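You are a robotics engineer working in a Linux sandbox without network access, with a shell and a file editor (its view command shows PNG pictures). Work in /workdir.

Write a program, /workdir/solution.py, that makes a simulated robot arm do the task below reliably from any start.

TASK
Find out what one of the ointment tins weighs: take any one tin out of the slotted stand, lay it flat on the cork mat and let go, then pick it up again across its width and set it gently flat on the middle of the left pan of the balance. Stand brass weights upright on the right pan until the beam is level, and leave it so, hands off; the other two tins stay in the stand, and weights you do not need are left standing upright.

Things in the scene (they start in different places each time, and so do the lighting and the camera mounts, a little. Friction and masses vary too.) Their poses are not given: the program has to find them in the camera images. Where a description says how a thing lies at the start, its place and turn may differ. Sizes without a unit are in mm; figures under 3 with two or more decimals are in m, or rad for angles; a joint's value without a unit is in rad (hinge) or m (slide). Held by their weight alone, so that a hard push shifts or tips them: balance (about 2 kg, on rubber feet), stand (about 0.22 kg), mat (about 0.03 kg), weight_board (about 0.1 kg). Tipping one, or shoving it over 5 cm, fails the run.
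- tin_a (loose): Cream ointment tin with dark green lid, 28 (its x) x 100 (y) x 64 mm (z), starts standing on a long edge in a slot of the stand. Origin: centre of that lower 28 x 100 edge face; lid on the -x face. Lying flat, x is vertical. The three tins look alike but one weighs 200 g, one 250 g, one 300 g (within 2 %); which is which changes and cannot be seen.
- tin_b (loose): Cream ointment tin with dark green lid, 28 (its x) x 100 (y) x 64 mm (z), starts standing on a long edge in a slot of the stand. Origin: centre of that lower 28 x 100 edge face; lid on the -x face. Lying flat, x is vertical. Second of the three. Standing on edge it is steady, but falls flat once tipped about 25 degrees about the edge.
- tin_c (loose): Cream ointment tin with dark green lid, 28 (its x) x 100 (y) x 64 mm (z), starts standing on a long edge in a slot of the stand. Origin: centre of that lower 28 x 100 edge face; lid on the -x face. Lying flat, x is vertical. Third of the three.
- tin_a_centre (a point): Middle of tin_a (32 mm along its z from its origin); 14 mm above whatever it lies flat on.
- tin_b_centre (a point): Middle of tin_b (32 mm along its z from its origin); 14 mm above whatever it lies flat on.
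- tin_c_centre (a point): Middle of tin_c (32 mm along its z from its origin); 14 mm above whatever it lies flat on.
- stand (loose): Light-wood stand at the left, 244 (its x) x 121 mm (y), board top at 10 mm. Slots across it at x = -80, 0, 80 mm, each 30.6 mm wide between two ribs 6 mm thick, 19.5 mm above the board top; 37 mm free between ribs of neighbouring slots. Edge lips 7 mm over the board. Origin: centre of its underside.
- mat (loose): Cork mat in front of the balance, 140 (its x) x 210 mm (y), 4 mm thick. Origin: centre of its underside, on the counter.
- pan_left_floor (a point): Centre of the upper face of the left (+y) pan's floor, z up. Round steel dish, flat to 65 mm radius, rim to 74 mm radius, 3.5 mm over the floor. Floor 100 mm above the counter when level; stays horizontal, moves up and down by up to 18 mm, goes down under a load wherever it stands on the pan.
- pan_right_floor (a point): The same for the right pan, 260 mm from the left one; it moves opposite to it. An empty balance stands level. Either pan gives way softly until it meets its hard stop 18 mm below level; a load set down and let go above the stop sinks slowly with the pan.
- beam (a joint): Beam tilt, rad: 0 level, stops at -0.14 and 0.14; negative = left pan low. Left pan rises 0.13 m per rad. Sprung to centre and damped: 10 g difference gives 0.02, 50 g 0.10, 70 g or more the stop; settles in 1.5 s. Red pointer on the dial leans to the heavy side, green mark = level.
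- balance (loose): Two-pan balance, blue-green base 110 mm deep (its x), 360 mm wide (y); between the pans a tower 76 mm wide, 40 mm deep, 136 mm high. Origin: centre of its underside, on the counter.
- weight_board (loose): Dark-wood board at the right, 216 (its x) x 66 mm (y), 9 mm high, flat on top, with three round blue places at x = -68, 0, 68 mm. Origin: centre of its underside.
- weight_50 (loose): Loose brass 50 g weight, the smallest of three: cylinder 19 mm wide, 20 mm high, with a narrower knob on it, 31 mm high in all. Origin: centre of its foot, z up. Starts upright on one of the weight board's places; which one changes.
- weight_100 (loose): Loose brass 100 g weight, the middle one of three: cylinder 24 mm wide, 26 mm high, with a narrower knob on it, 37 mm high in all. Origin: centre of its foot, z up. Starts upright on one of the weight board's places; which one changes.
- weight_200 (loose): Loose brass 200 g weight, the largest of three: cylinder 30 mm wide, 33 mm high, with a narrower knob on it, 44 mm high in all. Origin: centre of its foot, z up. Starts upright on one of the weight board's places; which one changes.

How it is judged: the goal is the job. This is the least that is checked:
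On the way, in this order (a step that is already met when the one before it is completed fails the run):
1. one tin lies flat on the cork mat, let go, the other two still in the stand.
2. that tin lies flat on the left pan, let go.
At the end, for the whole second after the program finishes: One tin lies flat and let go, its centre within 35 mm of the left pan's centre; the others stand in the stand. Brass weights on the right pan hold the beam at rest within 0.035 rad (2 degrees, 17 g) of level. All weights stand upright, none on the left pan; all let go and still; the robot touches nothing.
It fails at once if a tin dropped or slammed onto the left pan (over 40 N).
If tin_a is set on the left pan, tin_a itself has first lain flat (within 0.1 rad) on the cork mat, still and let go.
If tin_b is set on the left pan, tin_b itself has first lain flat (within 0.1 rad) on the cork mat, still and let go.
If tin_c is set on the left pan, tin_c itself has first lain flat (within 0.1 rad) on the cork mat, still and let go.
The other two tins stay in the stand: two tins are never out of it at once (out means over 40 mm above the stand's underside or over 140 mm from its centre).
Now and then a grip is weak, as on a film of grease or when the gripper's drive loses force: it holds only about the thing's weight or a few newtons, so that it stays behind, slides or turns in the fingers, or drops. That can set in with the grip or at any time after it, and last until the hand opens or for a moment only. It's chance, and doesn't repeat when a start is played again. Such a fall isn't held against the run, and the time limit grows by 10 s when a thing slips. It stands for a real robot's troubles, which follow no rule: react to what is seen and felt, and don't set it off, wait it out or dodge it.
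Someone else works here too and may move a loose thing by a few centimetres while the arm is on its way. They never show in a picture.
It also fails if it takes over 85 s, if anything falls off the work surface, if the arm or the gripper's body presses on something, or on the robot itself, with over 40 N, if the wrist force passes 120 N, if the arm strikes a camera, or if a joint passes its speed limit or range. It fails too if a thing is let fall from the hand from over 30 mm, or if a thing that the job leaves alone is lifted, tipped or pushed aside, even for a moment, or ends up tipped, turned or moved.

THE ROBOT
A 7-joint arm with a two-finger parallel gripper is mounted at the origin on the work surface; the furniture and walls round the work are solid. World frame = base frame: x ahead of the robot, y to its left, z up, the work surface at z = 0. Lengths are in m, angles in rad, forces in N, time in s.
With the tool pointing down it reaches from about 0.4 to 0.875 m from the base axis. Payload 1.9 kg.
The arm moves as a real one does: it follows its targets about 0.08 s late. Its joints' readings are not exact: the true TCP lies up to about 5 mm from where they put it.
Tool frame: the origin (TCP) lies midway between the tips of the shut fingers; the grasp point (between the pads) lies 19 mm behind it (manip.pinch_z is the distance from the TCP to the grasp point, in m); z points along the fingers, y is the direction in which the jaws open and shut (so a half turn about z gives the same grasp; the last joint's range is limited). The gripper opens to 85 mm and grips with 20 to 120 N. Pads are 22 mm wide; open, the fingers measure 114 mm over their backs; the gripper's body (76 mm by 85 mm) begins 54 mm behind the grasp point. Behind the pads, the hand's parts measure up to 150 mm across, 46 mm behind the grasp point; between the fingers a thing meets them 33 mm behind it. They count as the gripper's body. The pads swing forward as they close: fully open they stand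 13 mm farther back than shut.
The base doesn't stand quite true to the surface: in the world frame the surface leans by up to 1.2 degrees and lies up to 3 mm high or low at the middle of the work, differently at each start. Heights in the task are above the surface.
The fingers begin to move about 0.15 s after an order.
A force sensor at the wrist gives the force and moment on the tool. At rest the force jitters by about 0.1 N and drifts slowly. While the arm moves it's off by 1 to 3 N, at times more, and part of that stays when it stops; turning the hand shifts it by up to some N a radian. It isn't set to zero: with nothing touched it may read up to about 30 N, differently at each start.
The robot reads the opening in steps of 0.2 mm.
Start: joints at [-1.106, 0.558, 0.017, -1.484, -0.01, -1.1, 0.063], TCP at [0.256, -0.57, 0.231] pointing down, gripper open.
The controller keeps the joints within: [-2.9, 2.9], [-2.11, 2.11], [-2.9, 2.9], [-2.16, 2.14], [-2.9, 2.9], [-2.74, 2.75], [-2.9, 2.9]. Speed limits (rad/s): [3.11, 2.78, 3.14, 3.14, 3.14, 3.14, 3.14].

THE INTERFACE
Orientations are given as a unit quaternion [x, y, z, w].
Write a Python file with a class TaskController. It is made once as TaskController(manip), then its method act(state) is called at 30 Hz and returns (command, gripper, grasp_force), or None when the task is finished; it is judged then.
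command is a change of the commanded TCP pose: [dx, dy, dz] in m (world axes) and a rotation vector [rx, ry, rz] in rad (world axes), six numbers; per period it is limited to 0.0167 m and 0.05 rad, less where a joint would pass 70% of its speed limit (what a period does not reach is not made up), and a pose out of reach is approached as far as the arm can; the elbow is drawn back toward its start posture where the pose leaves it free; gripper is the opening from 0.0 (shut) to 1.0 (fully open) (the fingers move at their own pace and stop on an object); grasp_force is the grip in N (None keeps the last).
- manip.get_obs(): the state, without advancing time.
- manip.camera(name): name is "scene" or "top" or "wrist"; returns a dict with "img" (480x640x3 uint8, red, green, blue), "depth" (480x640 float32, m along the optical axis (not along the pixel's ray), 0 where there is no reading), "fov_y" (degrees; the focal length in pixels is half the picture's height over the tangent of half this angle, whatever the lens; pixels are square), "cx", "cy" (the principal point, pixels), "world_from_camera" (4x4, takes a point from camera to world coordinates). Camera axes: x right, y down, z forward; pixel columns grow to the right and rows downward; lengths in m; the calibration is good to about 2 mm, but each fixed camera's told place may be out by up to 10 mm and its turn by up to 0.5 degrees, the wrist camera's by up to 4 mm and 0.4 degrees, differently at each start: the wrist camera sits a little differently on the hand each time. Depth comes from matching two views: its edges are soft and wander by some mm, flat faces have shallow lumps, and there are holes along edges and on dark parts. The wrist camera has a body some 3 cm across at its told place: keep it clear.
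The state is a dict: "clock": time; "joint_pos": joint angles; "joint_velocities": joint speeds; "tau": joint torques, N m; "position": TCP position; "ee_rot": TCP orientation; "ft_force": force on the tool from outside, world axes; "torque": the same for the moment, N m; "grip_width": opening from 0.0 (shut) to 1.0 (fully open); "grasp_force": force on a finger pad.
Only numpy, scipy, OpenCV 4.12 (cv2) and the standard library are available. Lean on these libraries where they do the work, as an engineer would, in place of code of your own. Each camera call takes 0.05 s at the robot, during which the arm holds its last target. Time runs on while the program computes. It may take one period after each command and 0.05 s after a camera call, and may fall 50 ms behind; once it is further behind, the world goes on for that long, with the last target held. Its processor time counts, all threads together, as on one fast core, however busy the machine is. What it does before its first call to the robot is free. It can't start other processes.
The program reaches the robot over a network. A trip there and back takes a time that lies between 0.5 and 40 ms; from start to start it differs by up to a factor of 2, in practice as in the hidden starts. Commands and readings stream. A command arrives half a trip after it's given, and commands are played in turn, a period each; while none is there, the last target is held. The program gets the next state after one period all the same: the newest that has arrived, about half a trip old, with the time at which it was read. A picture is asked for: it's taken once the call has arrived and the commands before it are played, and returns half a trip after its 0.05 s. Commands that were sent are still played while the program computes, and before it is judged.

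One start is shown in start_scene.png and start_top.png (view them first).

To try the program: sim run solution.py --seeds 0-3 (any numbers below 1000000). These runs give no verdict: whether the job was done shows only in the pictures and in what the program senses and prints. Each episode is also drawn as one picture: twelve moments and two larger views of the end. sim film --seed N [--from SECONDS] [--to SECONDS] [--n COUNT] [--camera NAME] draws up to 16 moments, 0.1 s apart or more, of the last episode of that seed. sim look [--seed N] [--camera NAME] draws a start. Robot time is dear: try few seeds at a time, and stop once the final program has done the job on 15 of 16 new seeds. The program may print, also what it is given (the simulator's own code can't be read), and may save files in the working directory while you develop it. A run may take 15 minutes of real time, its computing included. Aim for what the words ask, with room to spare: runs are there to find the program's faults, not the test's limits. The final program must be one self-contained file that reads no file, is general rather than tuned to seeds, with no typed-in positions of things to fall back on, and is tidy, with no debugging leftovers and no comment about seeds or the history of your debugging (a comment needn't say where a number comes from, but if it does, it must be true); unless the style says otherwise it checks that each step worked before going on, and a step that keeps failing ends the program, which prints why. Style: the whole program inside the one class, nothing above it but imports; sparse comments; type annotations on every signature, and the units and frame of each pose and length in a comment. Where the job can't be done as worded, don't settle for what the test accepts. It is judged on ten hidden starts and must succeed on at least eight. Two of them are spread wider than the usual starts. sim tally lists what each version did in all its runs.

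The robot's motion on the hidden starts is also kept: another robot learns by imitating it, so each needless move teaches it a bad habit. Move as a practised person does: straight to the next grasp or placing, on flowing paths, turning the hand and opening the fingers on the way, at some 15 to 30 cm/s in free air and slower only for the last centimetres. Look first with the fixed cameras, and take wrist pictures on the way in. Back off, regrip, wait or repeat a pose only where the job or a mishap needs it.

View /workdir/start_scene.png

View /workdir/start_top.png

```bash
cd /workdir; ls -la; sim --help; sim run --help; sim look --help; sim film --help; nproc; python3 -c "import numpy, scipy, cv2; print(numpy.__version__, scipy.__version__)"; python3 -c "import matplotlib"
```

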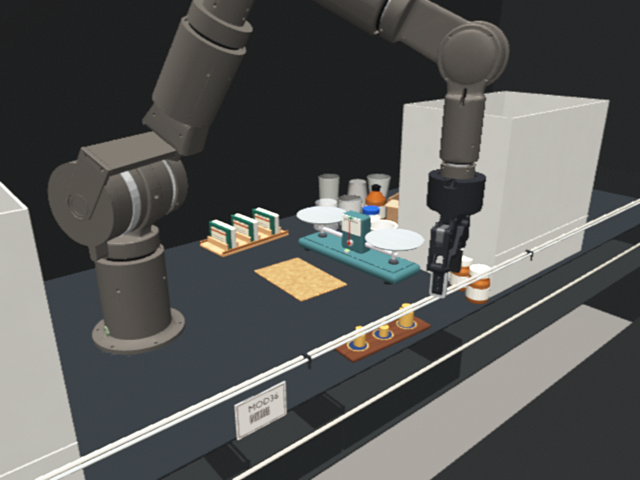

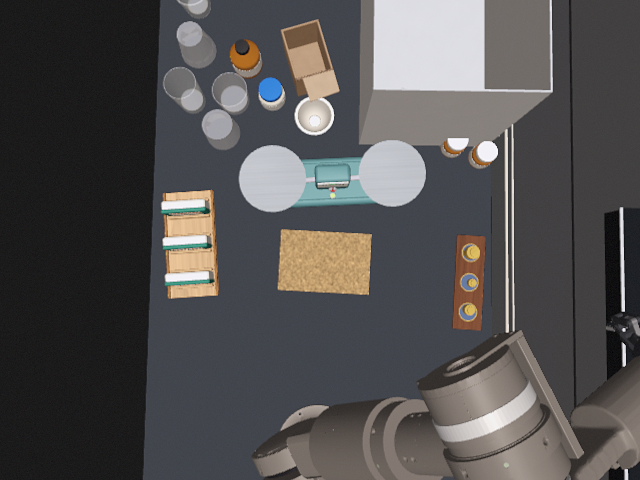

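```text
total 820
drwxr-xr-x  3 agent agent   4096 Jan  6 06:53 .
drwxr-xr-x 23 root  root    4096 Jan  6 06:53 ..
drwxr-xr-x  2 agent agent   4096 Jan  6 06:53 pics
-rw-r--r--  1 agent agent 404900 Jan  1  1970 start_scene.png
-rw-r--r--  1 agent agent 421679 Jan  1  1970 start_top.png
usage: sim [-h] {run,look,film,tally} ...

positional arguments:
  {run,look,film,tally}

options:
  -h, --help            show this help message and exit
usage: sim run [-h] [--seeds SEEDS] [--film] program

positional arguments:
  program

options:
  -h, --help     show this help message and exit
  --seeds SEEDS
  --film
usage: sim look [-h] [--seed SEED] [--camera CAMERA]

options:
  -h, --help       show this help message and exit
  --seed SEED
  --camera CAMERA
usage: sim film [-h] [--seed SEED] [--from START] [--to STOP] [--n N]
                [--camera CAMERA]

options:
  -h, --help       show this help message and exit
  --seed SEED
  --from START
  --to STOP
  --n N
  --camera CAMERA
4
2.3.5 1.16.1
Traceback (most recent call last):
  File "<string>", line 1, in <module>
    import matplotlib
ModuleNotFoundError: No module named 'matplotlib'
```

```bash
cd /workdir; mkdir -p d; cat > dump.py <<'E'
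import numpy as np, pickle, time, os
class TaskController:
    def __init__(s, manip):
        s.m=manip
        print([a for a in dir(manip) if not a.startswith('_')], manip.pinch_z)
    def act(s, st):
        d={c:s.m.camera(c) for c in ('top','scene','wrist')}
        d['st']=st
        n=len([f for f in os.listdir('d') if f.startswith('s')])
        name='d/s%d_%d.pkl'%(n,os.getpid())
        pickle.dump(d,open(name,'wb'))
        print(name)
        np.set_printoptions(precision=4,suppress=True)
        print(st)
        for c in ('top','scene','wrist'): print(c,{k:v for k,v in d[c].items() if k not in('img','depth')})
        return None
E
time sim run dump.py --seeds 0-5; ls d pics
```

```text
seed 0: ran (1.57 s)
  peaks (forces smoothed over 0.04 s; joint_speed as a share of its limit): {'wrist_N': 0.02, 'joint_speed': 0.0}
  printed:
    ['MotionError', 'camera', 'get_obs', 'pinch_z'] 0.0187
    d/s2_865.pkl
    {'clock': 0.0, 'joint_pos': array([-1.1058,  0.5589,  0.0174, -1.4848, -0.0102, -1.0997,  0.0626]), 'joint_velocities': array([-0.0008, -0.0002, -0.0005, -0.0004,  0.0004,  0.0019,  0.0001]), 'tau': array([ -0.3715, -50.1432,  -2.4464,  15.02  ,  -0.734 ,   0.007 ,
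             0.0389]), 'position': array([ 0.2558, -0.5699,  0.2304]), 'ee_rot': array([ 0.8395, -0.5434, -0.0007, -0.0005]), 'ft_force': array([  4.2391,   8.2437, -13.8144]), 'torque': array([ 0.2564, -0.0178,  0.0647]), 'grasp_force': 0.0, 'grip_width': 1.0011475409836064}
    top {'fov_y': 43.355949850733914, 'cx': 319.3269720151807, 'cy': 234.87338537272387, 'world_from_camera': array([[-0.0002, -0.9986,  0.0533,  0.4048],
           [-1.    ,  0.0007,  0.0099,  0.0001],
           [-0.0099, -0.0533, -0.9985,  1.404 ],
           [ 0.    ,  0.    ,  0.    ,  1.    ]])}
    scene {'fov_y': 48.41478170302599, 'cx': 312.83356197524745, 'cy': 237.4627727160013, 'world_from_camera': array([[ 0.7764, -0.2476,  0.5796, -0.3273],
           [-0.6289, -0.2447,  0.7379, -1.0094],
           [-0.0409, -0.9375, -0.3457,  0.5564],
           [ 0.    ,  0.    ,  0.    ,  1.    ]])}
    wrist {'fov_y': 54.28681295549388, 'cx': 311.4613918172085, 'cy': 235.34006446451008, 'world_from_camera': array([[-0.9118, -0.3926, -0.1199,  0.3018],
           [-0.4105,  0.8716,  0.2679, -0.6313],
           [-0.0006,  0.2935, -0.9559,  0.3738],
           [ 0.    ,  0.    ,  0.    ,  1.    ]])}
seed 1: ran (1.57 s)
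  peaks (forces smoothed over 0.04 s; joint_speed as a share of its limit): {'wrist_N': 0.09, 'joint_speed': 0.0}
  printed:
    ['MotionError', 'camera', 'get_obs', 'pinch_z'] 0.0187
    d/s3_868.pkl
    {'clock': 0.0, 'joint_pos': array([-1.1058,  0.5589,  0.0174, -1.4848, -0.0102, -1.0996,  0.0626]), 'joint_velocities': array([-0.0007, -0.0002,  0.001 ,  0.0007,  0.0005,  0.0012,  0.0003]), 'tau': array([  0.6897, -77.149 ,  -2.0804,  15.0321,  -0.6552,   0.0146,
             0.0383]), 'position': array([ 0.2558, -0.5699,  0.2304]), 'ee_rot': array([ 0.8395, -0.5434, -0.0007, -0.0005]), 'ft_force': array([ 1.2542, -7.7904, -3.5604]), 'torque': array([ 0.0242, -0.0137,  0.0092]), 'grasp_force': 0.0, 'grip_width': 1.0011475409836064}
    top {'fov_y': 43.355949850733914, 'cx': 319.3269720151807, 'cy': 234.87338537272387, 'world_from_camera': array([[-0.0191, -0.9997,  0.0128,  0.4222],
           [-0.9998,  0.019 , -0.005 ,  0.0081],
           [ 0.0048, -0.0129, -0.9999,  1.3943],
           [ 0.    ,  0.    ,  0.    ,  1.    ]])}
    scene {'fov_y': 48.41478170302599, 'cx': 312.83356197524745, 'cy': 237.4627727160013, 'world_from_camera': array([[ 0.7799, -0.2398,  0.5782, -0.3002],
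           [-0.6257, -0.2749,  0.73  , -0.983 ],
           [-0.0161, -0.9311, -0.3644,  0.5771],
           [ 0.    ,  0.    ,  0.    ,  1.    ]])}
    wrist {'fov_y': 54.28681295549388, 'cx': 311.4613918172085, 'cy': 235.34006446451008, 'world_from_camera': array([[-0.9119, -0.3927, -0.1194,  0.3017],
           [-0.4105,  0.872 ,  0.2668, -0.6312],
           [-0.0007,  0.2923, -0.9563,  0.3747],
           [ 0.    ,  0.    ,  0.    ,  1.    ]])}
seed 2: ran (1.53 s)
  peaks (forces smoothed over 0.04 s; joint_speed as a share of its limit): {'wrist_N': 0.1, 'joint_speed': 0.0}
  printed:
    ['MotionError', 'camera', 'get_obs', 'pinch_z'] 0.0187
    d/s1_870.pkl
    {'clock': 0.0, 'joint_pos': array([-1.1057,  0.5589,  0.0174, -1.4848, -0.0102, -1.0996,  0.0626]), 'joint_velocities': array([ 0.0005,  0.0005,  0.0002, -0.0002,  0.0005,  0.    ,  0.0001]), 'tau': array([ -0.6189, -77.1079,  -2.571 ,  15.0264,  -0.7321,   0.0101,
            -0.0068]), 'position': array([ 0.2558, -0.5699,  0.2304]), 'ee_rot': array([ 0.8395, -0.5434, -0.0007, -0.0004]), 'ft_force': array([ -0.3161,  -3.025 , -11.8369]), 'torque': array([ 0.0829, -0.1663,  0.038 ]), 'grasp_force': 0.0, 'grip_width': 1.0011475409836064}
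    top {'fov_y': 43.355949850733914, 'cx': 319.3269720151807, 'cy': 234.87338537272387, 'world_from_camera': array([[-0.03  , -0.9979,  0.0568,  0.3839],
           [-0.9994,  0.0311,  0.0177, -0.0226],
           [-0.0194, -0.0562, -0.9982,  1.4259],
           [ 0.    ,  0.    ,  0.    ,  1.    ]])}
    scene {'fov_y': 48.41478170302599, 'cx': 312.83356197524745, 'cy': 237.4627727160013, 'world_from_camera': array([[ 0.7825, -0.2187,  0.583 , -0.3354],
           [-0.6226, -0.2687,  0.735 , -1.008 ],
           [-0.0041, -0.9381, -0.3464,  0.5519],
           [ 0.    ,  0.    ,  0.    ,  1.    ]])}
    wrist {'fov_y': 54.28681295549388, 'cx': 311.4613918172085, 'cy': 235.34006446451008, 'world_from_camera': array([[-0.9118, -0.3928, -0.1194,  0.3017],
           [-0.4105,  0.8719,  0.2669, -0.6312],
           [-0.0007,  0.2924, -0.9563,  0.3746],
           [ 0.    ,  0.    ,  0.    ,  1.    ]])}
seed 3: ran (1.55 s)
  peaks (forces smoothed over 0.04 s; joint_speed as a share of its limit): {'wrist_N': 0.1, 'joint_speed': 0.0}
  printed:
    ['MotionError', 'camera', 'get_obs', 'pinch_z'] 0.0187
    d/s0_867.pkl
    {'clock': 0.0, 'joint_pos': array([-1.1058,  0.5589,  0.0174, -1.4848, -0.0102, -1.0996,  0.0626]), 'joint_velocities': array([-0.0001, -0.0008,  0.    , -0.0005,  0.0003, -0.0006,  0.0001]), 'tau': array([ -0.9705, -77.0028,  -2.8013,  14.8405,  -0.7492,   0.0012,
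             0.0471]), 'position': array([ 0.2558, -0.5699,  0.2304]), 'ee_rot': array([ 0.8395, -0.5434, -0.0007, -0.0005]), 'ft_force': array([ 3.8702, -0.0532,  0.2879]), 'torque': array([-0.0071, -0.0559,  0.0221]), 'grasp_force': 0.0, 'grip_width': 1.0011475409836064}
    top {'fov_y': 43.355949850733914, 'cx': 319.3269720151807, 'cy': 234.87338537272387, 'world_from_camera': array([[-0.0123, -0.9983,  0.057 ,  0.3755],
           [-0.9999,  0.0127,  0.006 , -0.0112],
           [-0.0067, -0.0569, -0.9984,  1.4171],
           [ 0.    ,  0.    ,  0.    ,  1.    ]])}
    scene {'fov_y': 48.41478170302599, 'cx': 312.83356197524745, 'cy': 237.4627727160013, 'world_from_camera': array([[ 0.7955, -0.1775,  0.5794, -0.3337],
           [-0.6047, -0.2933,  0.7404, -0.9909],
           [ 0.0385, -0.9394, -0.3407,  0.55  ],
           [ 0.    ,  0.    ,  0.    ,  1.    ]])}
    wrist {'fov_y': 54.28681295549388, 'cx': 311.4613918172085, 'cy': 235.34006446451008, 'world_from_camera': array([[-0.9118, -0.3928, -0.1194,  0.3017],
           [-0.4106,  0.8719,  0.2668, -0.6312],
           [-0.0007,  0.2923, -0.9563,  0.3746],
           [ 0.    ,  0.    ,  0.    ,  1.    ]])}
seed 4: ran (1.54 s)
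  peaks (forces smoothed over 0.04 s; joint_speed as a share of its limit): {'wrist_N': 0.08, 'joint_speed': 0.0}
  printed:
    ['MotionError', 'camera', 'get_obs', 'pinch_z'] 0.0187
    d/s5_903.pkl
    {'clock': 0.0, 'joint_pos': array([-1.1058,  0.5589,  0.0174, -1.4848, -0.0102, -1.0996,  0.0626]), 'joint_velocities': array([-0.0003, -0.0009, -0.0004,  0.0002,  0.0004, -0.0007, -0.0003]), 'tau': array([  0.5775, -77.073 ,  -2.2101,  14.9469,  -0.7059,   0.0481,
            -0.017 ]), 'position': array([ 0.2558, -0.5699,  0.2304]), 'ee_rot': array([ 0.8395, -0.5434, -0.0007, -0.0005]), 'ft_force': array([-9.5894, -0.7678, -2.9203]), 'torque': array([-0.0246,  0.2496,  0.0836]), 'grasp_force': 0.0, 'grip_width': 1.0011475409836064}
    top {'fov_y': 43.355949850733914, 'cx': 319.3269720151807, 'cy': 234.87338537272387, 'world_from_camera': array([[-0.035 , -0.9984,  0.0453,  0.4182],
           [-0.9993,  0.0345, -0.0105,  0.0101],
           [ 0.0089, -0.0456, -0.9989,  1.3919],
           [ 0.    ,  0.    ,  0.    ,  1.    ]])}
    scene {'fov_y': 48.41478170302599, 'cx': 312.83356197524745, 'cy': 237.4627727160013, 'world_from_camera': array([[ 0.7799, -0.2474,  0.575 , -0.31  ],
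           [-0.6259, -0.302 ,  0.719 , -0.9753],
           [-0.0042, -0.9207, -0.3904,  0.604 ],
           [ 0.    ,  0.    ,  0.    ,  1.    ]])}
    wrist {'fov_y': 54.28681295549388, 'cx': 311.4613918172085, 'cy': 235.34006446451008, 'world_from_camera': array([[-0.9119, -0.3927, -0.1194,  0.3017],
           [-0.4105,  0.8719,  0.2668, -0.6312],
           [-0.0007,  0.2923, -0.9563,  0.3746],
           [ 0.    ,  0.    ,  0.    ,  1.    ]])}
seed 5: ran (1.57 s)
  peaks (forces smoothed over 0.04 s; joint_speed as a share of its limit): {'wrist_N': 0.09, 'joint_speed': 0.0}
  printed:
    ['MotionError', 'camera', 'get_obs', 'pinch_z'] 0.0187
    d/s4_905.pkl
    {'clock': 0.0, 'joint_pos': array([-1.1058,  0.5588,  0.0174, -1.4849, -0.0102, -1.0996,  0.0626]), 'joint_velocities': array([-0.0002, -0.0009, -0.    , -0.0001,  0.0008, -0.0016, -0.0007]), 'tau': array([ -0.5368, -76.7944,  -2.471 ,  15.0148,  -0.7579,   0.0105,
             0.0561]), 'position': array([ 0.2558, -0.5699,  0.2304]), 'ee_rot': array([ 0.8395, -0.5434, -0.0007, -0.0005]), 'ft_force': array([ 1.9265, -9.7108, -1.8843]), 'torque': array([-0.6628, -0.0752, -0.2637]), 'grasp_force': 0.0, 'grip_width': 1.0011475409836064}
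    top {'fov_y': 43.355949850733914, 'cx': 319.3269720151807, 'cy': 234.87338537272387, 'world_from_camera': array([[-0.023 , -0.9977,  0.064 ,  0.377 ],
           [-0.9996,  0.0239,  0.0131, -0.0204],
           [-0.0146, -0.0637, -0.9979,  1.42  ],
           [ 0.    ,  0.    ,  0.    ,  1.    ]])}
    scene {'fov_y': 48.41478170302599, 'cx': 312.83356197524745, 'cy': 237.4627727160013, 'world_from_camera': array([[ 0.7734, -0.2283,  0.5913, -0.3204],
           [-0.6334, -0.2419,  0.7351, -0.9822],
           [-0.0248, -0.9431, -0.3317,  0.5481],
           [ 0.    ,  0.    ,  0.    ,  1.    ]])}
    wrist {'fov_y': 54.28681295549388, 'cx': 311.4613918172085, 'cy': 235.34006446451008, 'world_from_camera': array([[-0.9118, -0.3928, -0.1194,  0.3017],
           [-0.4105,  0.8719,  0.2668, -0.6312],
           [-0.0007,  0.2923, -0.9563,  0.3746],
           [ 0.    ,  0.    ,  0.    ,  1.    ]])}
6 run
d:
s0_867.pkl
s1_870.pkl
s2_865.pkl
s3_868.pkl
s4_905.pkl
s5_903.pkl

pics:

real	0m8.462s
user	0m0.024s
sys	0m0.000s
```

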